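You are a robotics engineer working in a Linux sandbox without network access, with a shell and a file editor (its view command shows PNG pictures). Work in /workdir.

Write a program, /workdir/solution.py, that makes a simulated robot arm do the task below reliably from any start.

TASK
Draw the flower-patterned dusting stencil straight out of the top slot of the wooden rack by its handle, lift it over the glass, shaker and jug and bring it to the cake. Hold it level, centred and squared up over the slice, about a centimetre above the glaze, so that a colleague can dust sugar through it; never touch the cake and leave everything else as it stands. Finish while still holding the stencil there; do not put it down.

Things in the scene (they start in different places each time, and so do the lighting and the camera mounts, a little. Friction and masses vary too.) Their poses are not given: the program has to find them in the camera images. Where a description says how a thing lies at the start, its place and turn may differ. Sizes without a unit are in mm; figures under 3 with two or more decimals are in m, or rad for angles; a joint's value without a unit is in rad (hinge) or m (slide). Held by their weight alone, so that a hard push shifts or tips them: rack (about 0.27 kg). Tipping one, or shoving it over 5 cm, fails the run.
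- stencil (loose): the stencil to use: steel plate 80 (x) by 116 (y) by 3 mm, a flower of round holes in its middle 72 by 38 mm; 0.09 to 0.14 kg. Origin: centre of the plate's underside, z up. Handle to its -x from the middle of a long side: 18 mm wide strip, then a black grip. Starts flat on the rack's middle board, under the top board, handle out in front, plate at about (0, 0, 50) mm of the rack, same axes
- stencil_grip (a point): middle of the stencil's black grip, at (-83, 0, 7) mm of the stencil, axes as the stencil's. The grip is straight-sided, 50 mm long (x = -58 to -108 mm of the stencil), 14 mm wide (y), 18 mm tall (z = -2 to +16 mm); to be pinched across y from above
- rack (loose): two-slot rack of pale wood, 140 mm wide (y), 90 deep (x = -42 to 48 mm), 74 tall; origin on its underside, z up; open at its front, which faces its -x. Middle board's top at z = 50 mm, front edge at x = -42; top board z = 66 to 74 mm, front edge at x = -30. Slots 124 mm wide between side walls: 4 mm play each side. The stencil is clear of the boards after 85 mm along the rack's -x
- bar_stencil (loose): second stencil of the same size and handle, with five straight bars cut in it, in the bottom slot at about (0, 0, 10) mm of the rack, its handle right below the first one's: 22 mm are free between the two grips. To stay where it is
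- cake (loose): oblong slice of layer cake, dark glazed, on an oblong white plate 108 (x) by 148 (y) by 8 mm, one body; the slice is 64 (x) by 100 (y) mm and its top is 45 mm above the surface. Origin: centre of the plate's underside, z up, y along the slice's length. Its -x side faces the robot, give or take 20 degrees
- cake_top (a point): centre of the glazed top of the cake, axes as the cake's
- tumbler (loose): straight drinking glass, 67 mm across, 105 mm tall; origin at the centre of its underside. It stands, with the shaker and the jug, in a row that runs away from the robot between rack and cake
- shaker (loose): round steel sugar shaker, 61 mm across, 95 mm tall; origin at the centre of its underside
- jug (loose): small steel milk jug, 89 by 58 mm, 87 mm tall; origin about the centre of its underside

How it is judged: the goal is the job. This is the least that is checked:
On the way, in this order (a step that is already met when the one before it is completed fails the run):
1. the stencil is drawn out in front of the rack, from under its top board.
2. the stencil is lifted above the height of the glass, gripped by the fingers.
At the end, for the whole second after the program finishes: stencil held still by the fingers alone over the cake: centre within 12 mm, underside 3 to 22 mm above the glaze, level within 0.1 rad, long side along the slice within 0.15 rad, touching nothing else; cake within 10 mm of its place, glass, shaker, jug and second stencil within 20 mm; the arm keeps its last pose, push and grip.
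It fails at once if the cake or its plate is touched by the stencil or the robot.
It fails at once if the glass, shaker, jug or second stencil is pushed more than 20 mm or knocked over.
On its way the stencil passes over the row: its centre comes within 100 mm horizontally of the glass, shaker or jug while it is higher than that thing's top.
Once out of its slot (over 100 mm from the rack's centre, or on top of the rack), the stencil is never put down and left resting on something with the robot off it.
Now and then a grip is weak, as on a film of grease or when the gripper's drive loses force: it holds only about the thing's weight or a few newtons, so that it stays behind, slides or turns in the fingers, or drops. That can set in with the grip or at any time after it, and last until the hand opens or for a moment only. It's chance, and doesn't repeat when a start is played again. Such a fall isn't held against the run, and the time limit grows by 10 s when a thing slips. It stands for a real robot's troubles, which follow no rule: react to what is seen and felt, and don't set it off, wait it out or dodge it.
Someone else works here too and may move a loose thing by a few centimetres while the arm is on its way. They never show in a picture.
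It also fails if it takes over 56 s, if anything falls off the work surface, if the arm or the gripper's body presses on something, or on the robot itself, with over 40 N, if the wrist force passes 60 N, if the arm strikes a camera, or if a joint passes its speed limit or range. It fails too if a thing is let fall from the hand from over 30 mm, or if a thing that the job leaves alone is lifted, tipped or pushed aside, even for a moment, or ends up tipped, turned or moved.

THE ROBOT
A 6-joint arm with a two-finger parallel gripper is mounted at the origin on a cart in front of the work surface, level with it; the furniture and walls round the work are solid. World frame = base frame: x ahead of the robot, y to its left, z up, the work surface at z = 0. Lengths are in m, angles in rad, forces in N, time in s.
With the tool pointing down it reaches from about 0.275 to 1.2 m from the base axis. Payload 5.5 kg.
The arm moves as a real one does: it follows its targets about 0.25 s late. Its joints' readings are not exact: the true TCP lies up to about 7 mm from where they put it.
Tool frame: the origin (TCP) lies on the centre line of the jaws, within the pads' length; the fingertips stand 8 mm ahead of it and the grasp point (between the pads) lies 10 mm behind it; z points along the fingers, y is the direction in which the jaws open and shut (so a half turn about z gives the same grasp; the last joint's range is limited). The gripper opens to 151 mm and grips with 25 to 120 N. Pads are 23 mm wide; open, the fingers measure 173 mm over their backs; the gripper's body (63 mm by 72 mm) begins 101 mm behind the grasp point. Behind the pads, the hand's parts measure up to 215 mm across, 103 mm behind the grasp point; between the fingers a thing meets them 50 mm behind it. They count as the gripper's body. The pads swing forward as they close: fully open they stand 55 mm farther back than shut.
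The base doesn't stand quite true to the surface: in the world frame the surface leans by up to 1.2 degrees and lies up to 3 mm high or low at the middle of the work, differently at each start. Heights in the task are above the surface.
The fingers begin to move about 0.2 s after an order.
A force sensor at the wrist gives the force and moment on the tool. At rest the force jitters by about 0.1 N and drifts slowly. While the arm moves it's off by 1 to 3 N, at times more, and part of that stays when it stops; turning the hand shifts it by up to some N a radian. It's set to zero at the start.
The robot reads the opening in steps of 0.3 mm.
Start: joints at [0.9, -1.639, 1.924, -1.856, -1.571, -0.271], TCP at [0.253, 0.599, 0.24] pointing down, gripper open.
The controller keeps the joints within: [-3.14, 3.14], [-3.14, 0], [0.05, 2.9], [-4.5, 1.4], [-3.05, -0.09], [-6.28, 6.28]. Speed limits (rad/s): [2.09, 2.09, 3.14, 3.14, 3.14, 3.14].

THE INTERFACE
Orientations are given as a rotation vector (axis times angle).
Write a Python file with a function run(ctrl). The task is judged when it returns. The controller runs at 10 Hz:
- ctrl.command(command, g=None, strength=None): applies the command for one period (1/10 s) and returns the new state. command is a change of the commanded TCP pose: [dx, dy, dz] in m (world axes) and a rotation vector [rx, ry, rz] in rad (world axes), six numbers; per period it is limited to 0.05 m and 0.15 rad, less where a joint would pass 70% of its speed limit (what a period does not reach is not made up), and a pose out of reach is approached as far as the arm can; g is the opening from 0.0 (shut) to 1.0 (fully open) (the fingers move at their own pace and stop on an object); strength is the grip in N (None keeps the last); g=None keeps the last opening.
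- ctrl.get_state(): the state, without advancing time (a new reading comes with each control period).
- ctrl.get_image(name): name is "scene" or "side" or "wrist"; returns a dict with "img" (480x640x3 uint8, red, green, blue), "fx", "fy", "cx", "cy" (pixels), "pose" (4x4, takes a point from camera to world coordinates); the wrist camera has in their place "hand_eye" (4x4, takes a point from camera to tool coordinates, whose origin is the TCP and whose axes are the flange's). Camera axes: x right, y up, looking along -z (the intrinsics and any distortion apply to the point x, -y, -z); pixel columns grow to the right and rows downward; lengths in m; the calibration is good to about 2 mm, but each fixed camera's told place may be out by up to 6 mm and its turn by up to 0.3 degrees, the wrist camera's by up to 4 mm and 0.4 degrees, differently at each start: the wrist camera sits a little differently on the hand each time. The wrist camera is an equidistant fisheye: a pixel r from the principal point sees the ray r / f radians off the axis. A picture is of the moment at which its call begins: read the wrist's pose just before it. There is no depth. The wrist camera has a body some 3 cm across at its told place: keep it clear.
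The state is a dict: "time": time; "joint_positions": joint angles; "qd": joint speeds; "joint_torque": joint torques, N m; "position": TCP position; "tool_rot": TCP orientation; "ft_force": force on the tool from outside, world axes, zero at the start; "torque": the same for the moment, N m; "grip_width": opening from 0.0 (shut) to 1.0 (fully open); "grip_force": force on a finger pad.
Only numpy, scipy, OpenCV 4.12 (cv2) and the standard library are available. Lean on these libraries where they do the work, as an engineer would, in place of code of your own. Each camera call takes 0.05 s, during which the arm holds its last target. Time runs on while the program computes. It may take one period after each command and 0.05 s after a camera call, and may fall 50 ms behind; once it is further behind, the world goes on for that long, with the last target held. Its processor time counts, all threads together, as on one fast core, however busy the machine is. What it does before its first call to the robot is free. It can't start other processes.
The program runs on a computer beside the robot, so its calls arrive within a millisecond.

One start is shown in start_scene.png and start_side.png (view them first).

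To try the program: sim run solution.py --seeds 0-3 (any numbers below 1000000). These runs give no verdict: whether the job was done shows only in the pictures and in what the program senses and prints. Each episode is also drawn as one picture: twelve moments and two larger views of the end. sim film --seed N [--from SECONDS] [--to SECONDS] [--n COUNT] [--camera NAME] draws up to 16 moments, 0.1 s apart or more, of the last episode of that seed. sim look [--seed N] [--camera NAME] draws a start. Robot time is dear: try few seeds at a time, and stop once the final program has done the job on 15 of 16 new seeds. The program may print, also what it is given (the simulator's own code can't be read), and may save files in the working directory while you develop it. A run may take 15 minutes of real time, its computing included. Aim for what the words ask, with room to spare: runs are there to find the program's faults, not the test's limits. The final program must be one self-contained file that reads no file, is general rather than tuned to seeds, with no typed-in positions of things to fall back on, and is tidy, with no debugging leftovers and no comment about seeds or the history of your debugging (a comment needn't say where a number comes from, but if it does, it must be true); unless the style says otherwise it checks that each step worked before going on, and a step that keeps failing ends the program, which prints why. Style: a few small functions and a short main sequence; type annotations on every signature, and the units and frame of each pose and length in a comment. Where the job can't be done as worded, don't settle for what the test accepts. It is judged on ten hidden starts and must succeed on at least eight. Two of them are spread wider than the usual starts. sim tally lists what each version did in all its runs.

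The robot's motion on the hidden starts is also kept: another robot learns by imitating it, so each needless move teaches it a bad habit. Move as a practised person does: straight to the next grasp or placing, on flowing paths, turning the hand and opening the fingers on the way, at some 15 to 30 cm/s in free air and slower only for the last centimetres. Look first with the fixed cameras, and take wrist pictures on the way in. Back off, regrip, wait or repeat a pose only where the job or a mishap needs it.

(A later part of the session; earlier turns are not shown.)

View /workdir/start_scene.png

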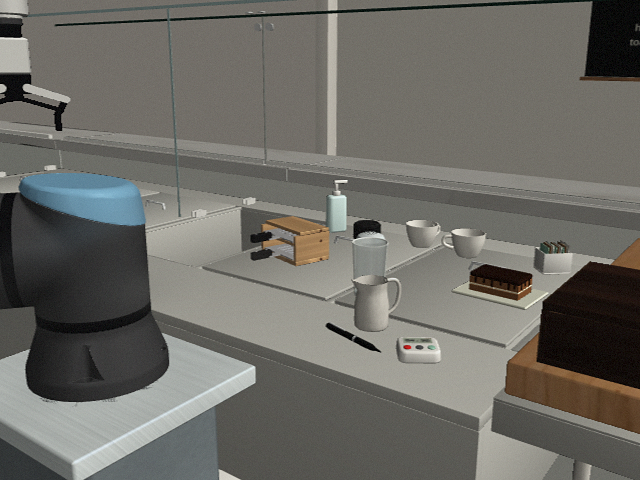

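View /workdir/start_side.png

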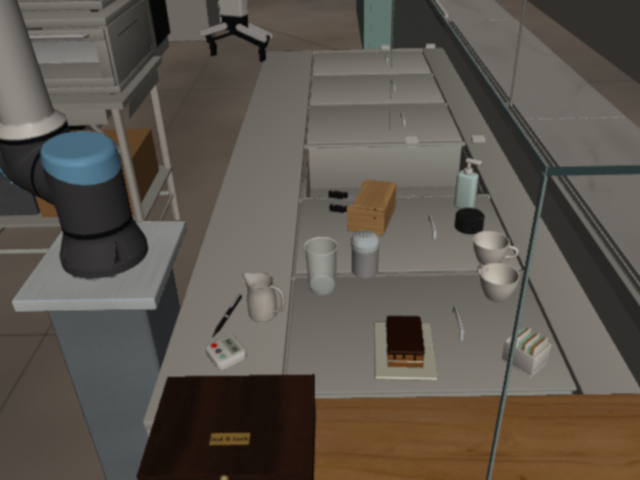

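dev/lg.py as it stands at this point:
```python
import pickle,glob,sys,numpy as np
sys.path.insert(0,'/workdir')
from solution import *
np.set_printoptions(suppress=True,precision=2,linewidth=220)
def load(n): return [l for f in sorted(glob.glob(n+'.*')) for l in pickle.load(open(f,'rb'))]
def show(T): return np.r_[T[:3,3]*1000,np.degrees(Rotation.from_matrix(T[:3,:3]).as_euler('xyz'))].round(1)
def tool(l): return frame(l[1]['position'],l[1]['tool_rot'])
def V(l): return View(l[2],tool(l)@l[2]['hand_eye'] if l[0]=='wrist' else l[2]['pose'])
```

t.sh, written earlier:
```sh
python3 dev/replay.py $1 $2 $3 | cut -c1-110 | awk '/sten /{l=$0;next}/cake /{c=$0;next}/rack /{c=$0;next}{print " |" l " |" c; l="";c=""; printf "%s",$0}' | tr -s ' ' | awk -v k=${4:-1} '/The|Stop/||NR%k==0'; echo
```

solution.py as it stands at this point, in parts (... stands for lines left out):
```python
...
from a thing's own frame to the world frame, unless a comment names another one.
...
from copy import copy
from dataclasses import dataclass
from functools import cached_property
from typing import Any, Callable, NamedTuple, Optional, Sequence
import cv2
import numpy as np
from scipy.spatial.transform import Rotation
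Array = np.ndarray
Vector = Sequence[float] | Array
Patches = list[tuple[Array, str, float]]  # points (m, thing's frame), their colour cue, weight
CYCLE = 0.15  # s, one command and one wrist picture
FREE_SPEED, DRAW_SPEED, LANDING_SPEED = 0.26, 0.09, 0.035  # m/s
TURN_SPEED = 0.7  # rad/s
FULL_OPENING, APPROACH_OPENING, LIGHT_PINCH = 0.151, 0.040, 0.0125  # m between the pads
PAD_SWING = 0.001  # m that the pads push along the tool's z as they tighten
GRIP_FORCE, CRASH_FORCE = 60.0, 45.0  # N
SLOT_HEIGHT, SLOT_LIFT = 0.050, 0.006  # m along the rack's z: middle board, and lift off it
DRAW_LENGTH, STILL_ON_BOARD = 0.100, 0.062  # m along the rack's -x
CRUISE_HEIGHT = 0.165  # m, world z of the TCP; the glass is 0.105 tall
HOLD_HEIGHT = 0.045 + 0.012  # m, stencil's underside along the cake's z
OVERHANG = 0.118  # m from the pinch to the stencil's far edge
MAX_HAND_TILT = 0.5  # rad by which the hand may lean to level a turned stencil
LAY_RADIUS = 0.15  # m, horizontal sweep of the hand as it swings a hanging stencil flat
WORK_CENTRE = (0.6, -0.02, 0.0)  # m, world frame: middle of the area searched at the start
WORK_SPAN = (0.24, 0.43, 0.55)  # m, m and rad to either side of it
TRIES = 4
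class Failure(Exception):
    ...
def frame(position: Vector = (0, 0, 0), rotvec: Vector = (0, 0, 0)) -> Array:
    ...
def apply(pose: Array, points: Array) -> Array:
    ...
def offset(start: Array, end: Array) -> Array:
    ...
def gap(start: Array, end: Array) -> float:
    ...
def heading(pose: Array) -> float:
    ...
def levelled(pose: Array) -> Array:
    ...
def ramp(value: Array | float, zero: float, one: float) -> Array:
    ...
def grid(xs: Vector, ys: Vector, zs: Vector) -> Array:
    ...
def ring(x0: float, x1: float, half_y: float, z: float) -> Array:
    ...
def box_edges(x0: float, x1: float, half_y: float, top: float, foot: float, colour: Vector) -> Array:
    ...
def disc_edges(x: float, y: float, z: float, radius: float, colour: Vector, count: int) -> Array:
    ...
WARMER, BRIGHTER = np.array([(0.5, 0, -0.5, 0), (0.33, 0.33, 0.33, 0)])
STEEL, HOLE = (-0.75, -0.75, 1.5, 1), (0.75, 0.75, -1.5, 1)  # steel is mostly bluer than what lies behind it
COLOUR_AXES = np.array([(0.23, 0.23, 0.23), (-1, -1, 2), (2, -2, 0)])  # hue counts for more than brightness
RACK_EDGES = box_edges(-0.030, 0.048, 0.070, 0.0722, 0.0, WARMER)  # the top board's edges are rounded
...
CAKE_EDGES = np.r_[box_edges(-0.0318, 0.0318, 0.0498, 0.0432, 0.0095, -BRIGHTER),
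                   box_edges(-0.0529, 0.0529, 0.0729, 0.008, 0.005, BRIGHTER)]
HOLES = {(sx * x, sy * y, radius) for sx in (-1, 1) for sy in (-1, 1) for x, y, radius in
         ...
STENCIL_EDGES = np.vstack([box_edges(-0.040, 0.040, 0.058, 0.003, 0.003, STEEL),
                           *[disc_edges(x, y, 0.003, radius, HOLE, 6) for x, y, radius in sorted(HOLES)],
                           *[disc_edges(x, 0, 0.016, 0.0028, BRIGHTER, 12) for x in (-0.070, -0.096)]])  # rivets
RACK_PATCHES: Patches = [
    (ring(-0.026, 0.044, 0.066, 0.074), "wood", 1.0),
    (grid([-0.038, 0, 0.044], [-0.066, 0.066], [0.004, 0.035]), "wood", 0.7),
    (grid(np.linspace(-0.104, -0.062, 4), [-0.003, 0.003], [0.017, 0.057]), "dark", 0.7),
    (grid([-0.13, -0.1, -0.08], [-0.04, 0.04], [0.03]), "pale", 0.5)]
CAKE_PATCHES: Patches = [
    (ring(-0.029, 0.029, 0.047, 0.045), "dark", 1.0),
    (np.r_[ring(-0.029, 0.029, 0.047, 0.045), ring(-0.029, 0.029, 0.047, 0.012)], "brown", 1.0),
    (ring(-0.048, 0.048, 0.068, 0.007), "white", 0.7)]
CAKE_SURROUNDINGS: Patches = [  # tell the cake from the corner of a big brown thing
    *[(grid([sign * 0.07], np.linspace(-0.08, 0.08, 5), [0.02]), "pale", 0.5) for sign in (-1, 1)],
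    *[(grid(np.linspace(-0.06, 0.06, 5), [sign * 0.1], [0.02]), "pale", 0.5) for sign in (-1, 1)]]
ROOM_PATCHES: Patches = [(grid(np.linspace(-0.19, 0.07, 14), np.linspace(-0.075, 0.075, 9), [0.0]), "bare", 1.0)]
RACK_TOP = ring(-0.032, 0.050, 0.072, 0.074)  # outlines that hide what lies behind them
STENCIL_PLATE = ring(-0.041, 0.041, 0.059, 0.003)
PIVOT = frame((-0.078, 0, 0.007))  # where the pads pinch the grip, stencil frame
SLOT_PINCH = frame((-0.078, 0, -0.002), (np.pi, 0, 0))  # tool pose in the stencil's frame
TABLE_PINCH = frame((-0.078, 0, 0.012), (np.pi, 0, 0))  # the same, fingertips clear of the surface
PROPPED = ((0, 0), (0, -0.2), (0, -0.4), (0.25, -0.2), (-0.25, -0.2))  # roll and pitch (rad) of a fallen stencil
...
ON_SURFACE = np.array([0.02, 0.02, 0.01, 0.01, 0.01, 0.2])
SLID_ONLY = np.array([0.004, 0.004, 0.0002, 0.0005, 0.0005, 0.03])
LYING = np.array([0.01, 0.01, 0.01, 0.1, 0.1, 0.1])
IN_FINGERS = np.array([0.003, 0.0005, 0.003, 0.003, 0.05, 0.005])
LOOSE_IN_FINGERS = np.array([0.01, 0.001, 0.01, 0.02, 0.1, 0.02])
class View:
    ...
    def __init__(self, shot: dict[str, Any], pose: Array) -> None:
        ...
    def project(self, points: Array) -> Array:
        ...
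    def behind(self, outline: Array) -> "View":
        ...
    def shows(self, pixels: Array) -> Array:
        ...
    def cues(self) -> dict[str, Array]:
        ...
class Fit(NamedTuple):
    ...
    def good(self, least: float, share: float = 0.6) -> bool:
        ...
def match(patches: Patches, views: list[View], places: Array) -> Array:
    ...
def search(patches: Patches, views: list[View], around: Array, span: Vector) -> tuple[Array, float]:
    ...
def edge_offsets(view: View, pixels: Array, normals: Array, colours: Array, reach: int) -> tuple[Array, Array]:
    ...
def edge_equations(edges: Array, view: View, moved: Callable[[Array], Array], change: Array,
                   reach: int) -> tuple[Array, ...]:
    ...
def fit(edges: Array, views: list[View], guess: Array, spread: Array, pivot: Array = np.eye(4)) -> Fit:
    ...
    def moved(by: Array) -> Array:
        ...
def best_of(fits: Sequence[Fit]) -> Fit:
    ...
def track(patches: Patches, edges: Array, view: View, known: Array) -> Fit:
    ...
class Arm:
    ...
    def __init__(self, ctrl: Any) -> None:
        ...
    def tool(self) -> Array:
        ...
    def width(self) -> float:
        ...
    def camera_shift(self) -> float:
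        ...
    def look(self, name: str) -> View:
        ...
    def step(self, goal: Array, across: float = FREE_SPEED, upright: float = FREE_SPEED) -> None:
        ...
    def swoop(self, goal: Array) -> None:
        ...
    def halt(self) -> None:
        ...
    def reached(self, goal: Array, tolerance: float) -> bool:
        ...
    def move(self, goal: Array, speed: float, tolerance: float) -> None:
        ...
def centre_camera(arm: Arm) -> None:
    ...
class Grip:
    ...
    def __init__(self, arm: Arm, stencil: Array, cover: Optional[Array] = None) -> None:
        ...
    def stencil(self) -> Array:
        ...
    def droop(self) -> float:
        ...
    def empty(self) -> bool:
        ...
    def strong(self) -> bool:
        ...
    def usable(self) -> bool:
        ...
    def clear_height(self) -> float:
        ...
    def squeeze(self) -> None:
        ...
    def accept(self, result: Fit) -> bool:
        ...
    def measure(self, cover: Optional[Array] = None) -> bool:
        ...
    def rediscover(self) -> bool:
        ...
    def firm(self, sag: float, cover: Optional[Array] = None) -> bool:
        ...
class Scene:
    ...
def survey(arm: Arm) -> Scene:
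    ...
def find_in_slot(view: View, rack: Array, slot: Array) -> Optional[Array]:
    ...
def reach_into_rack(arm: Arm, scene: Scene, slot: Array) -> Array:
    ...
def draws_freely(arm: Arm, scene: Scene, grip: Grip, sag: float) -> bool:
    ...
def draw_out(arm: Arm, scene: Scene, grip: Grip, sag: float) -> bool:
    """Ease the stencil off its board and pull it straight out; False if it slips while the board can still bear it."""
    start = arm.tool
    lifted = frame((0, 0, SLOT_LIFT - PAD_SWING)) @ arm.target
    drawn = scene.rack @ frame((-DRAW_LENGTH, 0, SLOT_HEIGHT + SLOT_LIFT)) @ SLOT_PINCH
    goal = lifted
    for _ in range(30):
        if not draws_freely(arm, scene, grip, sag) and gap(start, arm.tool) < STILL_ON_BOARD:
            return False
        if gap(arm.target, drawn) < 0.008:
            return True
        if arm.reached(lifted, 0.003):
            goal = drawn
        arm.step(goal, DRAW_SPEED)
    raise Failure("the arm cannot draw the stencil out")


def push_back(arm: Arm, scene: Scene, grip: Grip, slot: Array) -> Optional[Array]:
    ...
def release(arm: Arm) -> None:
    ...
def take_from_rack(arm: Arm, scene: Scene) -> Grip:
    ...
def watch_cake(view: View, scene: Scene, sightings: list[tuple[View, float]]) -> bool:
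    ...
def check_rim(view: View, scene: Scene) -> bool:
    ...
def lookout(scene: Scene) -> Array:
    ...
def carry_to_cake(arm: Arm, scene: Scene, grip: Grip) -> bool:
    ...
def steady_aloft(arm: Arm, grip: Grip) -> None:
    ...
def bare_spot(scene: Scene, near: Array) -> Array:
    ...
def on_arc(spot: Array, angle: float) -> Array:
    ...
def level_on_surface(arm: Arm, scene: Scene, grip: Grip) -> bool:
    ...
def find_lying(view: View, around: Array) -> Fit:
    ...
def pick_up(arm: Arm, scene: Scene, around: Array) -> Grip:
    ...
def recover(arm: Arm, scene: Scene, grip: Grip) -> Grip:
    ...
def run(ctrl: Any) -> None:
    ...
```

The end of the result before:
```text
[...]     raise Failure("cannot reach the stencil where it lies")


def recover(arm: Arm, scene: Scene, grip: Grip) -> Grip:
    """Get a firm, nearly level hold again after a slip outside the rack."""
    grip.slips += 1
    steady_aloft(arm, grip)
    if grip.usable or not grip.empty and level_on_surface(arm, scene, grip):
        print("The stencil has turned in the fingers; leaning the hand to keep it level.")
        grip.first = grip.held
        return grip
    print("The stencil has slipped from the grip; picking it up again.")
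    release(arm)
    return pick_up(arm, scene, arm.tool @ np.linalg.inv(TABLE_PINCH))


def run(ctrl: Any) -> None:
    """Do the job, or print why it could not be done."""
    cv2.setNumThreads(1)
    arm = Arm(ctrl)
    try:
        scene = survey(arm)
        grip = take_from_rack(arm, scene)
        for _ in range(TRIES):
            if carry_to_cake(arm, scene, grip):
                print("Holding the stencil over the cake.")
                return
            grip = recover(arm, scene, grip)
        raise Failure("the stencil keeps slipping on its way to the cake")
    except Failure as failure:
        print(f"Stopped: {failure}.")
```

```bash
cd /workdir && sed -n 276,480p solution.py
```

```bash
cd /workdir && cat dev/rec.py dev/sum.py dev/t.sh; cat dev/trace.py 2>/dev/null | head -80; ls dev
```

```text
    return offsets, slopes, shown, shown & (contrast > 5)


def fit(edges: Array, views: list[View], guess: Array, spread: Array, pivot: Array = np.eye(4)) -> Fit:
    """Move a guessed pose, turning it about a pivot in its own frame, until its edges meet the pictures'."""
    change, unpivot = np.zeros(6), np.linalg.inv(pivot)

    def moved(by: Array) -> Array:
        return guess @ pivot @ frame(by[:3], by[3:]) @ unpivot

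    for reach in (8, 4, 3):
        equations = [edge_equations(edges, view, moved, change, reach) for view in views]
        offsets, slopes, shown, found = map(np.concatenate, zip(*equations))
        update = np.zeros(6)
        for scale in (reach, reach / 2, 1, 0.7, 0.7):  # pixels; ever stricter with outliers
            weights = found / (1 + ((offsets - slopes @ update) / scale) ** 2) ** 2
            update = np.linalg.solve(slopes.T * weights @ slopes + np.diag(spread ** -2),
                                     slopes.T @ (weights * offsets) - change / spread ** 2)
        change = change + update
    matched = found & (np.abs(offsets - slopes @ update) < 1)
    return Fit(moved(change), float(shown.mean()), float(matched.mean()))


def best_of(fits: Sequence[Fit]) -> Fit:
    """The fit with most edge points matched."""
    return max(fits, key=lambda result: result.matched)


def track(patches: Patches, edges: Array, view: View, known: Array) -> Fit:
    """Fit a thing on the surface where it was last seen, or nearby if it isn't there."""
    result = fit(edges, [view], levelled(known), ON_SURFACE)
    if not result.good(0.15, 0.8) and view.shows(view.project(known[:3, 3])):
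        nearby, _ = search(patches, [view], known, (0.06, 0.06, 0.36))
        result = best_of([result, fit(edges, [view], nearby, ON_SURFACE)])
    return result


# ---------------------------------------------------------------- the arm

class Arm:
    """Moves the tool smoothly, one cycle at a time, and keeps the latest wrist picture."""

    def __init__(self, ctrl: Any) -> None:
        self.ctrl = ctrl
        self.state = ctrl.get_state()
        self.target = self.tool  # commanded tool pose
        self.velocity = np.zeros(6)  # of the target: m/s and rad/s, world axes
        self.opening = APPROACH_OPENING  # m, commanded
        self.camera_shifts: list[float] = []  # m along the tool's y, measured on the fingers
        self.view: View

    @property
    def tool(self) -> Array:
        """Measured tool pose."""
        return frame(self.state["position"], self.state["tool_rot"])

    @property
    def width(self) -> float:
        """Measured opening (m)."""
        return self.state["grip_width"] * FULL_OPENING

    @property
    def camera_shift(self) -> float:
        """How far (m, along the tool's y) the wrist camera sits from its told place."""
        return float(np.median(self.camera_shifts or [0.0]))

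    def look(self, name: str) -> View:
        """Take a picture; for the wrist camera this must directly follow a command."""
        shot = self.ctrl.get_image(name)
        if name == "wrist":
            return View(shot, self.tool @ frame((0, self.camera_shift, 0)) @ shot["hand_eye"])
        return View(shot, np.asarray(shot["pose"]))

    def step(self, goal: Array, across: float = FREE_SPEED, upright: float = FREE_SPEED) -> None:
        """Go one cycle towards a tool pose, within a horizontal and a vertical speed (m/s)."""
        error = offset(self.target, goal)
        for axes, limit, brake in ((slice(0, 2), across, 0.35), (slice(2, 3), upright, 0.45),
                                   (slice(3, 6), TURN_SPEED, 1.2)):
            distance = np.linalg.norm(error[axes]) + 1e-9
            speed = min(limit, np.sqrt(brake * distance), distance / (1.15 * CYCLE))
            change = error[axes] / distance * speed - self.velocity[axes]
            self.velocity[axes] += change * min(1, 1.5 * brake * CYCLE / (np.linalg.norm(change) + 1e-9))
        move = self.velocity * CYCLE
        position = self.target[:3, 3] + move[:3]
        self.target = frame(rotvec=move[3:]) @ self.target
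        self.target[:3, 3] = position
        self.state = self.ctrl.command(move, g=self.opening / FULL_OPENING, strength=GRIP_FORCE)
        self.view = self.look("wrist")
        if np.linalg.norm(self.state["ft_force"]) > CRASH_FORCE:
            raise Failure("the hand ran into something")

    def swoop(self, goal: Array) -> None:
        """Go one cycle along an arch: up to the cruise height, over, and down on a tool pose."""
        turn = offset(self.target, goal)[3:]
        if abs(turn[2]) > np.pi / 2 and abs(self.state["joint_positions"][5] - turn[2]) > 1.5 * np.pi:
            turn *= 1 - 2 * np.pi / np.linalg.norm(turn)  # the other way round keeps the last joint in range
        angle, height = np.linalg.norm(turn) + 1e-9, self.target[2, 3]
        distance = max(gap(self.target, goal), 0.08 * angle)
        floor = max(goal[2, 3], min(CRUISE_HEIGHT, goal[2, 3] + 3.5 * (distance - 0.005)))
        aim = goal.copy()
        aim[2, 3] = np.clip(height, floor, floor + 0.2 * max(distance - 0.1, 0))
        clear = float(ramp(height, floor - 0.045, floor - 0.02))
        aim[:3, :3] = (frame(rotvec=clear * turn * min(1, 1 / angle)) @ self.target)[:3, :3]
        self.step(aim, clear * FREE_SPEED, min(0.2, LANDING_SPEED + 2 * abs(aim[2, 3] - height)))

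    def halt(self) -> None:
        """Stop the target where it is."""
        self.velocity[:] = 0

    def reached(self, goal: Array, tolerance: float) -> bool:
        """Whether tool and target are within a tolerance (m) of a pose, and turned to match."""
        errors = np.array([offset(self.tool, goal), offset(self.target, goal)]) / (1, 1, 1, 8, 8, 8)
        return bool(np.linalg.norm(errors.reshape(4, 3), axis=1).max() < tolerance)

    def move(self, goal: Array, speed: float, tolerance: float) -> None:
        """Go directly to a tool pose at a speed (m/s), to within a tolerance (m)."""
        for _ in range(60):
            if self.reached(goal, tolerance):
                return
            self.step(goal, speed, speed)
        raise Failure("the arm cannot reach its goal")


def centre_camera(arm: Arm) -> None:
    """Measure the wrist camera's sideways error from where the open pads appear."""
    pads = grid([0.0115], [-arm.width / 2, arm.width / 2], np.linspace(-0.020, -0.008, 7))  # m, tool frame
    pixels = arm.view.project(apply(arm.tool, pads))
    inward = np.repeat([(1.0, 0), (-1.0, 0)], 7, axis=0)
    offsets, contrast = edge_offsets(arm.view, pixels, inward, np.tile(-BRIGHTER, (14, 1)), 14)
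    if contrast.min() > 25:
        left, right = np.median(offsets.reshape(2, -1), axis=1)
        metres_per_pixel = arm.width / np.ptp(pixels[:, 0].reshape(2, -1).mean(1))
        arm.camera_shifts.append(arm.camera_shift - (left - right) / 2 * metres_per_pixel)


class Grip:
    """Closes the fingers on the stencil and follows how it sits in them."""

    def __init__(self, arm: Arm, stencil: Array, cover: Optional[Array] = None) -> None:
        self.arm = arm
        self.held = np.linalg.inv(arm.tool) @ stencil  # stencil pose in the tool frame
        self.seen = True  # whether the latest picture bears that pose out
        self.measure(cover)
        self.first = self.held  # the same, as it sat when last known to be firm
        self.slips = 0
        self.squeeze()

    @property
    def stencil(self) -> Array:
        """The stencil's pose."""
        return self.arm.tool @ self.held

    @property
    def droop(self) -> float:
        """Angle (rad) by which the stencil has turned nose down from square to the fingers."""
        return float(np.arctan2(self.held[2, 0], self.held[0, 0]))

    @property
    def empty(self) -> bool:
        """Whether there is nothing between the fingers."""
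        return self.arm.width < 0.003 or self.arm.state["grip_force"] < 0.3

    @property
    def strong(self) -> bool:
        """Whether the fingers press on the grip about as hard as ordered."""
        return not self.empty and self.arm.state["grip_force"] > 0.7 * GRIP_FORCE

    @property
    def usable(self) -> bool:
        """Whether a hold that has slipped is fit to go on with."""
        return self.strong and self.seen and self.droop < MAX_HAND_TILT and self.slips < 3

    @property
    def clear_height(self) -> float:
        """Height (m, world z) of the TCP at which the drooping stencil clears the row."""
        return CRUISE_HEIGHT + OVERHANG * (np.sin(max(self.droop, 0)) if self.seen else 1)

    def squeeze(self) -> None:
        """Close the fingers until they press hard or have had time to, giving way to the pads' forward swing."""
        self.arm.opening = 0.0
        start = self.arm.target
        for cycle in range(6):
            self.arm.step(frame((0, 0, PAD_SWING * min(cycle, 1))) @ start)
            if self.strong:
                return

    def accept(self, result: Fit) -> bool:
        """Take a fit as the stencil's pose if it is good; returns whether it was."""
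        self.seen = result.good(0.15, 0.5)
        if self.seen:
            self.held = np.linalg.inv(self.arm.tool) @ result.pose
        return self.seen

    def measure(self, cover: Optional[Array] = None) -> bool:
        """Update the stencil's pose from the latest picture; False if it isn't about where it was."""
        view = self.arm.view if cover is None else self.arm.view.behind(cover)
        return self.accept(fit(STENCIL_EDGES, [view], self.stencil, IN_FINGERS, PIVOT))

    def rediscover(self) -> bool:
        """Look for the stencil at every angle to which it can have swung, slid out a little or not."""
        guesses = [self.arm.tool @ frame(rotvec=(0, self.droop - angle, 0)) @ self.held @ frame((slide, 0, 0))
                   for angle in np.arange(0, 1.7, 0.14) for slide in (0, 0.01)]
        rough = best_of([fit(STENCIL_EDGES, [self.arm.view], guess, LOOSE_IN_FINGERS, PIVOT) for guess in guesses])
        return self.accept(fit(STENCIL_EDGES, [self.arm.view], rough.pose, LOOSE_IN_FINGERS, PIVOT))
```

```text
import sys,pickle,time,os,importlib.util,numpy as np
spec=importlib.util.spec_from_file_location('sol','/workdir/solution.py'); sol=importlib.util.module_from_spec(spec); sys.modules['sol']=sol; spec.loader.exec_module(sol)
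class Rec:
    def __init__(s,c): s.c=c; s.log=[]
    def get_state(s): return s.c.get_state()
    def command(s,*a,**k):
        st=s.c.command(*a,**k); s.log.append(('cmd',st,(a,k))); return st
    def get_image(s,n):
        st=s.c.get_state(); im=s.c.get_image(n); s.log.append((n,st,im)); return im
def run(ctrl,R=Rec):
    r=R(ctrl); name='/workdir/data/r%d_%d'%(time.time()%1e5,os.getpid()); print(name)
    try: sol.run(r)
    finally:
        print('end t',round(ctrl.get_state()['time'],2))
        for i in range(4): ctrl.command(np.zeros(6))
        for n in ('side','scene','wrist'): r.get_image(n)
        for i in range(0,len(r.log),60): pickle.dump(r.log[i:i+60],open(name+'.%02d'%(i//60),'wb'))
from lg import *
import re
import solution as S
def fit(e,v,g,sp,cover=None,pivot=np.eye(4)): return S.fit(e,[v if cover is None else v.behind(cover)],g,sp,pivot)
def final(n):
    L=load(n); W=[l for l in L if l[0]=='wrist']; l=W[-1]; v=V(l); T=tool(l)
    gs=[T@np.linalg.inv(SLOT_PINCH)@PIVOT@frame(rotvec=(0,a,0))@np.linalg.inv(PIVOT)@frame((x,0,z)) for a in np.arange(0,.6,.06) for z in (0,-.013,.008) for x in (0,.01,.02)]
    st=best_of([fit(STENCIL_EDGES,v,g,LOOSE_IN_FINGERS*[1,3,1,1,1,1],None,PIVOT) for g in gs]); st=fit(STENCIL_EDGES,v,st.pose,LOOSE_IN_FINGERS,None,PIVOT)
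    ck=fit(CAKE_EDGES,v,levelled(st.pose)@frame((0,0,-.056)),np.array([.01,.01,.01,.001,.001,.1]),apply(st.pose,STENCIL_PLATE))
    out='wrist rim: %s %.2f/%.2f'%(show(np.linalg.inv(ck.pose@frame((0,0,.045)))@st.pose),ck.matched,ck.shown)
    crops=[]
    for name in ('scene','side'):
        f=V([l for l in L if l[0]==name][-1]); c=f.project(st.pose[:3,3]-(0,0,.015)).astype(int)
        crops.append(cv2.resize(f.image[c[1]-35:c[1]+40,c[0]-60:c[0]+60,::-1],None,fx=3.3,fy=3.3,interpolation=cv2.INTER_CUBIC))
        if name=='scene':
            k=best_of([fit(CAKE_EDGES,f,ck.pose@frame((0,y,z)),np.array([.003,.01,.01,.001,.001,.002]),apply(st.pose,STENCIL_PLATE)) for y in (-.006,.006) for z in (-.008,0,.008)])
            rel=np.linalg.inv(ck.pose)@st.pose; rel[2,3]=0
            q=best_of([fit(STENCIL_EDGES[:92],f,k.pose@frame((0,0,z))@rel,np.array([1e-4,1e-4,.01,1e-4,1e-4,1e-4])) for z in (.05,.056,.062)])
            out+=' | scene gap %.1f (%.2f %.2f)'%((np.linalg.inv(k.pose)@q.pose)[2,3]*1000-45,k.matched,q.matched)
    C=[l[1] for l in L if l[0]=='cmd']
    F=np.array([c['grip_force'] for c in C]); k=np.argmax(F>50)
    k0=next(i for i,w in enumerate(W) if w[1]['grip_force']>5); R0=track(RACK_PATCHES,RACK_EDGES,V(W[k0-1]),tool(W[k0-1])@np.linalg.inv(SLOT_PINCH)@frame((0,0,-.05))).pose
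    up=[w for w in W[k0:] if .125<tool(w)[2,3]][0]; r1=fit(RACK_EDGES,V(up),R0,SLID_ONLY)
    out+=' | rack moved %.1f (%.2f)'%(gap(r1.pose,R0)*1000,r1.matched)
    print(n[-11:],out,'minF',F[k+1:].min().round(0))
    a=[V([l for l in L if l[0]=='side'][i]).image for i in (0,-1)]
    return np.vstack(crops), np.dstack([a[0][...,1],a[1][...,1],a[1][...,1]])[150:410,190:500]
names=[m for a in sys.argv[1:] for m in (re.findall(r'/workdir/data/r[0-9_]+',open(a).read()) if a.endswith('txt') else [a])]
R=[final(n) for n in names]
for j,fn in ((0,'z'),(1,'z1')):
    ims=[r[j] for r in R]
    while len(ims)%4: ims.append(ims[0]*0)
    cv2.imwrite(f'data/{fn}.png',np.vstack([np.hstack(ims[i:i+4]) for i in range(0,len(ims),4)]))
python3 dev/replay.py $1 $2 $3 | cut -c1-110 | awk '/sten /{l=$0;next}/cake /{c=$0;next}/rack /{c=$0;next}{print " |" l " |" c; l="";c=""; printf "%s",$0}' | tr -s ' ' | awk -v k=${4:-1} '/The|Stop/||NR%k==0'; echo
c.py
cal.py
e_brief.py
e_drop.py
e_hang.py
e_moved.py
e_out.py
e_slot.py
e_weak.py
emu.py
ex.py
f.py
k.py
lg.py
off.py
p.py
probe.py
rec.py
replay.py
sum.py
t.sh
v.py
v1.py
v2.py
vis.py
z.py
```

```bash
cd /workdir && sed -i 's/DRAW_LENGTH, STILL_ON_BOARD = 0.100, 0.062  # m along the rack.s -x/DRAW_LENGTH, STILL_ON_BOARD = 0.0895, 0.062  # m along the rack'"'"'s -x; the boards are cleared at 0.085/; s/if gap(arm.target, drawn) < 0.008:/if gap(arm.target, drawn) < 0.0015:/' solution.py && grep -n "DRAW_LENGTH\|drawn)" solution.py
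cat > dev/pull.py <<'E'
from lg import *
import re
names=[m for a in sys.argv[1:] for m in re.findall(r'/workdir/data/r[0-9_]+',open(a).read())]
for n in names:
    L=load(n); W=[l for l in L if l[0]=='wrist']
    k0=next(i for i,w in enumerate(W) if w[1]['grip_force']>5)
    T0=tool(W[k0-1])@np.linalg.inv(SLOT_PINCH)
    R0=track(RACK_PATCHES,RACK_EDGES,V(W[k0-1]),T0@frame((0,0,-.05))).pose
    P=np.array([(np.linalg.inv(R0)@tool(w)@np.linalg.inv(SLOT_PINCH))[:3,3] for w in W[k0:]])*1000
    j=np.argmax(P[:,2]>125)
    print(n[-11:],' '.join('%.1f/%.0f'%(-p[0],p[2]) for p in P[j-8:j+1]))
E
sim run dev/rec.py --seeds 105,269,225,202 > data/b.txt 2>&1; cat data/b.txt | head -40
```

```text
31:DRAW_LENGTH, STILL_ON_BOARD = 0.0895, 0.062  # m along the rack's -x; the boards are cleared at 0.085
553:    drawn = scene.rack @ frame((-DRAW_LENGTH, 0, SLOT_HEIGHT + SLOT_LIFT)) @ SLOT_PINCH
558:        if gap(arm.target, drawn) < 0.0015:
637:    way_back = apply(scene.rack, np.array([-DRAW_LENGTH, 0, 0]))[:2] - scene.cake[:2, 3]
seed 105: ran (11.85 s, 0.15 s of it while the program computed)
  peaks (forces smoothed over 0.04 s; joint_speed as a share of its limit): {'wrist_N': 2.66, 'joint_speed': 0.26}
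  printed:
    /workdir/data/r24699_4745
    Holding the stencil over the cake.
    end t 10.0
seed 269: ran (12.74 s, 0.14 s of it while the program computed)
  peaks (forces smoothed over 0.04 s; joint_speed as a share of its limit): {'wrist_N': 3.8, 'joint_speed': 0.33}
  printed:
    /workdir/data/r24699_4742
    Holding the stencil over the cake.
    end t 10.89
seed 225: ran (12.02 s, 0.17 s of it while the program computed)
  peaks (forces smoothed over 0.04 s; joint_speed as a share of its limit): {'wrist_N': 4.68, 'joint_speed': 0.28}
  printed:
    /workdir/data/r24699_4743
    Holding the stencil over the cake.
    end t 10.18
seed 202: ran (11.54 s, 0.14 s of it while the program computed)
  peaks (forces smoothed over 0.04 s; joint_speed as a share of its limit): {'wrist_N': 4.31, 'joint_speed': 0.26}
  printed:
    /workdir/data/r24699_4747
    Holding the stencil over the cake.
    end t 9.69
seed 105 drawn, picture: /workdir/pics/film_69_105.png
seed 202 drawn, picture: /workdir/pics/film_69_202.png
seed 225 drawn, picture: /workdir/pics/film_69_225.png
seed 269 drawn, picture: /workdir/pics/film_69_269.png
4 run
```

```bash
cd /workdir && python3 dev/sum.py data/b.txt; python3 dev/pull.py data/b.txt
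```

View /workdir/data/z1.png

```text
r24699_4745 wrist rim: [ 0.2  1.  11.3 -0.7  0.2 -0.2] 0.31/0.31 | scene gap 10.8 (0.63 0.76) | rack moved 0.5 (0.48) minF 61.0
r24699_4742 wrist rim: [ 0.1  0.6  9.4  0.3 -0.4  0.1] 0.42/0.44 | scene gap 7.4 (0.48 0.82) | rack moved 2.1 (0.26) minF 60.0
r24699_4743 wrist rim: [-0.   0.8 12.  -0.3 -0.1  0.1] 0.37/0.37 | scene gap 9.0 (0.77 0.65) | rack moved 0.5 (0.49) minF 60.0
r24699_4747 wrist rim: [-0.4 -0.7 11.5  0.4 -0.1  0.1] 0.35/0.35 | scene gap 8.0 (0.75 0.57) | rack moved 0.8 (0.48) minF 60.0
r24699_4745 31.1/56 44.3/56 57.7/56 70.8/56 81.0/56 85.9/64 87.2/83 87.6/106 89.0/125
r24699_4742 30.4/56 43.6/56 57.0/56 70.1/56 80.6/56 85.7/64 87.4/83 87.7/107 85.5/127
r24699_4743 41.7/56 55.1/56 68.4/56 79.6/56 85.8/56 88.3/64 88.6/83 88.3/106 86.3/127
r24699_4747 28.7/56 41.9/56 55.3/56 68.6/56 79.7/56 85.2/64 86.7/83 87.1/107 88.2/128
```

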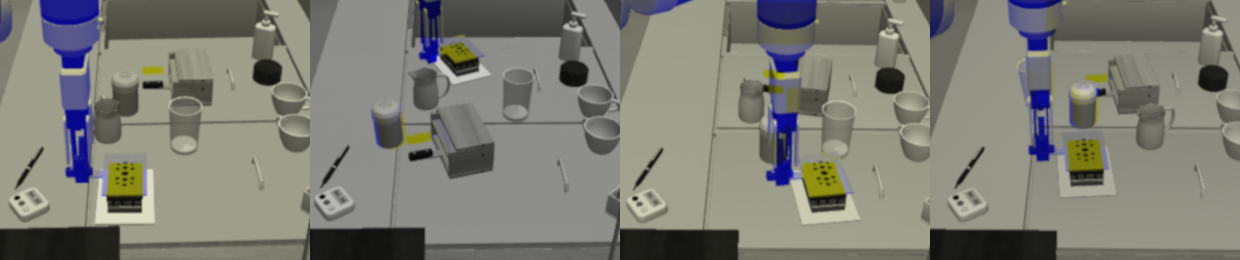

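```bash
cd /workdir && cat dev/v.py dev/lg.py; python3 - <<'E'
import sys; sys.path.insert(0,'dev')
from lg import *
for n in ('data/r24699_4742','data/r24699_4747'):
    L=load(n); W=[l for l in L if l[0]=='wrist']
    k0=next(i for i,w in enumerate(W) if w[1]['grip_force']>5)
    T0=tool(W[k0-1])@np.linalg.inv(SLOT_PINCH)
    R0=track(RACK_PATCHES,RACK_EDGES,V(W[k0-1]),T0@frame((0,0,-.05))).pose
    ims=[]
    for w in W[k0-2:k0+16]:
        p=(np.linalg.inv(R0)@tool(w)@np.linalg.inv(SLOT_PINCH))[:3,3]*1000
        print(round(w[1]['time'],2),p.round(1),np.round(w[1]['ft_force'],1))
    sel=W[k0+6:k0+14]
    ims=[cv2.putText(w[2]['img'][...,::-1].copy(),'%.2f'%w[1]['time'],(10,30),0,1,(0,0,255),2) for w in sel]
    cv2.imwrite('data/y%s.png'%n[-1],cv2.resize(np.vstack([np.hstack(ims[:4]),np.hstack(ims[4:])]),None,fx=.75,fy=.75))
E
```

View /workdir/data/y2.png

View /workdir/data/y7.png

```text
from lg import *
L=load(sys.argv[1]); ts=[float(t) for t in sys.argv[2:]]
W=[l for l in L if l[0]=='wrist']; ims=[]
for t in ts:
    l=min(W,key=lambda l:abs(l[1]['time']-t)); im=cv2.resize(l[2]['img'][0:340,150:520,::-1],None,fx=1.6,fy=1.6,interpolation=cv2.INTER_CUBIC)
    cv2.putText(im,'%.2f'%l[1]['time'],(5,20),0,.7,(0,255,255),2); ims.append(im)
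while len(ims)%3: ims.append(ims[0]*0)
cv2.imwrite('data/z.png',np.vstack([np.hstack(ims[i:i+3]) for i in range(0,len(ims),3)]))
import pickle,glob,sys,numpy as np
sys.path.insert(0,'/workdir')
from solution import *
np.set_printoptions(suppress=True,precision=2,linewidth=220)
def load(n): return [l for f in sorted(glob.glob(n+'.*')) for l in pickle.load(open(f,'rb'))]
def show(T): return np.r_[T[:3,3]*1000,np.degrees(Rotation.from_matrix(T[:3,:3]).as_euler('xyz'))].round(1)
def tool(l): return frame(l[1]['position'],l[1]['tool_rot'])
def V(l): return View(l[2],tool(l)@l[2]['hand_eye'] if l[0]=='wrist' else l[2]['pose'])
5.29 [-1.3 -0.3 50.5] [ 0.3 -0.2  0.3]
5.44 [-1.3 -0.3 50.3] [ 0.3 -0.2  0.1]
5.59 [-1.2 -0.4 50.7] [-0.2 -0.1  6.4]
5.74 [-1.2 -0.4 51.2] [ 0.9 -0.1 -0.6]
5.89 [-1.3 -0.3 53.1] [ 0.9  0.3 -0.5]
6.04 [-1.3 -0.3 54.9] [ 0.8  0.2 -1. ]
6.19 [-1.7 -0.4 55.7] [ 1.5  0.6 -1. ]
6.34 [-7.5 -0.  56. ] [ 1.7  0.3 -0.8]
6.49 [-18.   -0.   56.1] [ 0.9  1.5 -1. ]
6.64 [-30.4  -0.2  56.1] [ 0.6  0.5 -0.9]
6.79 [-43.6  -0.6  56.1] [ 1.   0.8 -2.3]
6.94 [-57.   -0.9  56.1] [ 1.2  0.8 -0.5]
7.09 [-70.1  -1.3  56. ] [ 0.3  1.2 -1.3]
7.24 [-80.6  -1.4  56.4] [ 0.1 -0.7 -1.3]
7.39 [-85.7  -1.6  64.1] [ 0.3 -0.1 -1.9]
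7.54 [-87.4  -2.1  83.3] [ 0.4 -0.7 -2.8]
7.69 [-87.7  -2.1 106.6] [ 0.5 -0.4 -1.7]
7.84 [-85.5   3.6 127.1] [ 1.4 -0.3 -1.4]
4.69 [ 0.5 -2.4 50.3] [-0.2  0.4  0.4]
4.84 [ 0.5 -2.4 50.2] [-0.   0.5  0.2]
4.99 [ 0.5 -2.4 50.6] [-2.5  0.5  6.6]
5.14 [ 0.6 -2.4 51.2] [-0.1  0.3 -0.8]
5.29 [ 0.4 -2.4 53. ] [ 0.  -0.3 -1.4]
5.44 [ 0.4 -2.4 54.8] [ 0.   0.7 -1.4]
5.59 [ 0.  -2.5 55.6] [ 0.9  0.9 -1.3]
5.74 [-5.8 -2.3 55.8] [ 0.6  0.2 -1.8]
5.89 [-16.3  -2.3  55.9] [ 0.6  0.6 -1.3]
6.04 [-28.7  -2.2  56. ] [ 0.8  0.1 -2.7]
6.19 [-41.9  -2.1  56. ] [ 0.8  0.7 -2.1]
6.34 [-55.3  -2.   56. ] [ 2.1  0.1 -1.7]
6.49 [-68.6  -1.9  56.1] [ 0.4  0.7 -2.1]
6.64 [-79.7  -1.7  56.5] [ 0.8  0.9 -1.8]
6.79 [-85.2  -1.6  64.1] [ 0.2 -0.1 -2.6]
6.94 [-86.7  -1.8  83.3] [-1.   0.8 -2.8]
7.09 [-87.1  -2.3 106.7] [-0.4  1.1 -0.7]
7.24 [-88.2  -7.  127.5] [ 0.6  1.1 -0.9]
```

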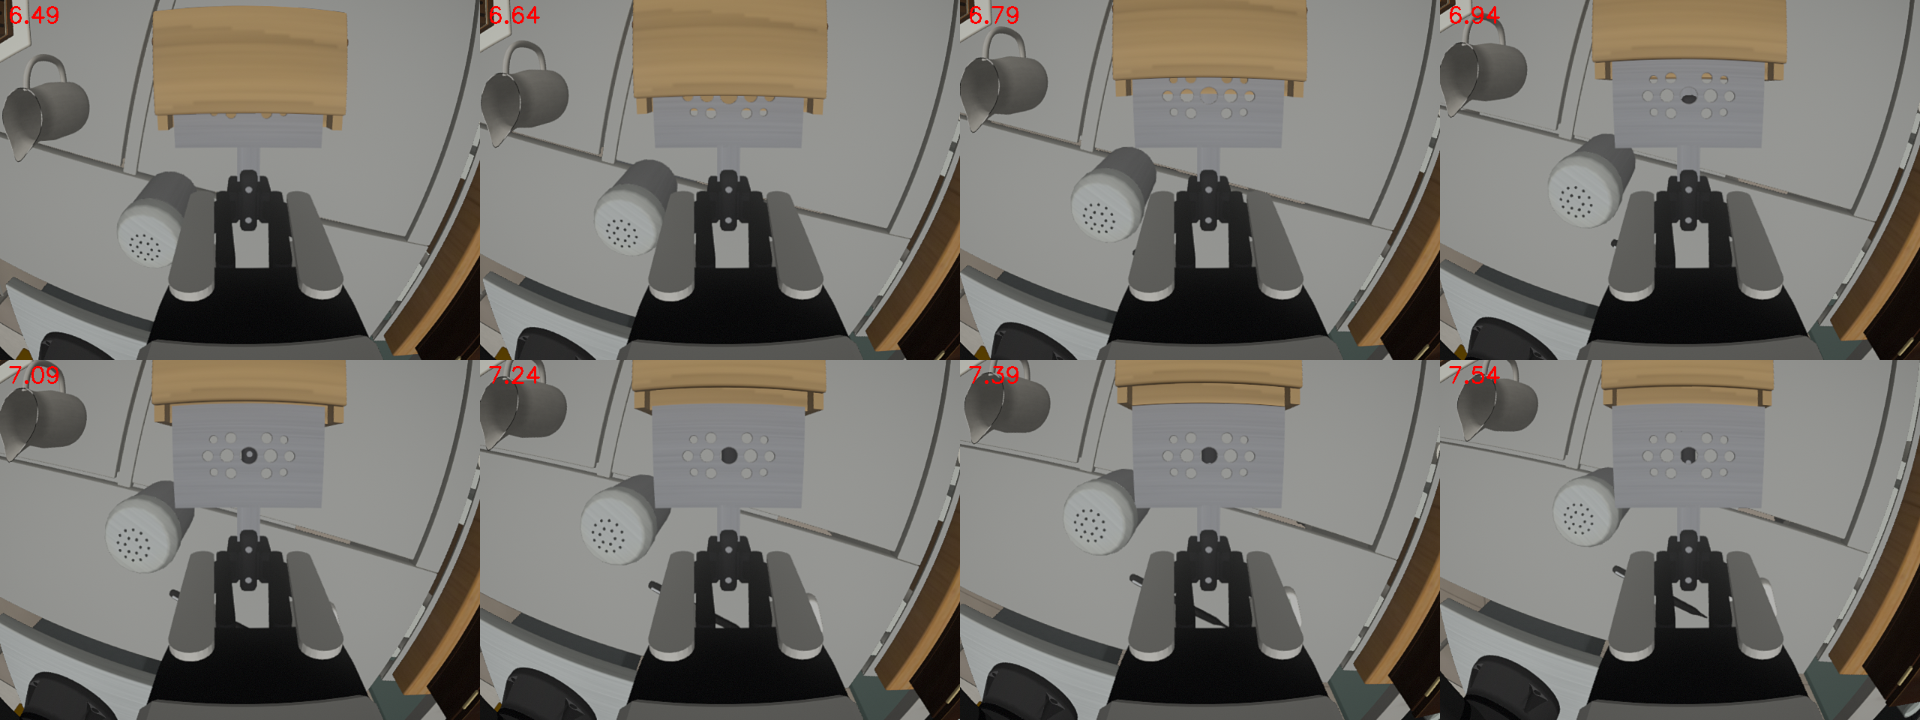

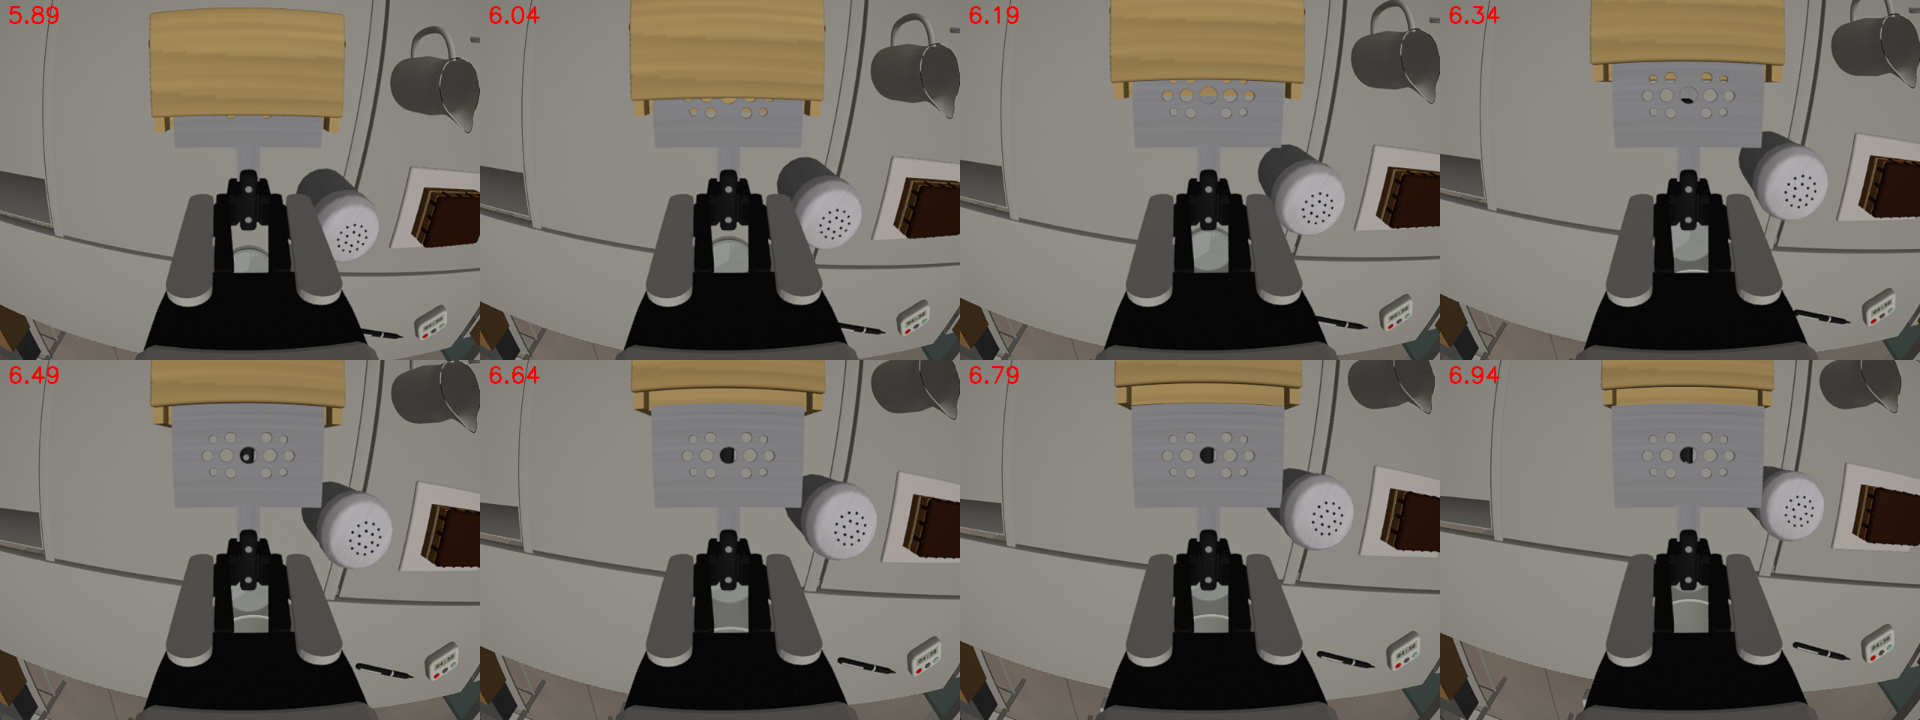

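```bash
cd /workdir && cat > dev/shk.py <<'E'
from lg import *
def cyl(): 
    return np.vstack([disc_edges(0,0,0.0,0.0305,(0,0,0,3),40)])
ims=[]
for n,side in (('data/r24699_4742',1),('data/r24699_4747',-1),('data/r24699_4745',-1)):
    L=load(n); W=[l for l in L if l[0]=='wrist']
    k0=next(i for i,w in enumerate(W) if w[1]['grip_force']>5)
    T0=tool(W[k0-1])@np.linalg.inv(SLOT_PINCH)
    R0=track(RACK_PATCHES,RACK_EDGES,V(W[k0-1]),T0@frame((0,0,-.05))).pose
    row=[]
    for k in (k0+8,k0+16):
        v=V(W[k]); xs=np.arange(-.26,.0,.0005); ys=np.arange(-.15,.15,.0005)
        for z in (0.002,0.09):
            P=np.stack([*np.meshgrid(xs,ys),np.full((len(ys),len(xs)),z)],-1)
            px=v.project(apply(R0,P.reshape(-1,3))).reshape(len(ys),len(xs),2).astype(np.float32)
            im=cv2.remap(v.image[...,::-1],px,None,cv2.INTER_CUBIC); im=cv2.convertScaleAbs(im,alpha=1.6)
            f=lambda x,y:(int((x-xs[0])/.0005),int((y-ys[0])/.0005))
            cv2.rectangle(im,f(-.125,-.058),f(-.045,.058),(0,0,255),1)
            row.append(im)
    ims.append(np.hstack(row))
cv2.imwrite('data/z.png',np.vstack(ims[:2]))
E
python3 dev/shk.py
```

View /workdir/data/z.png

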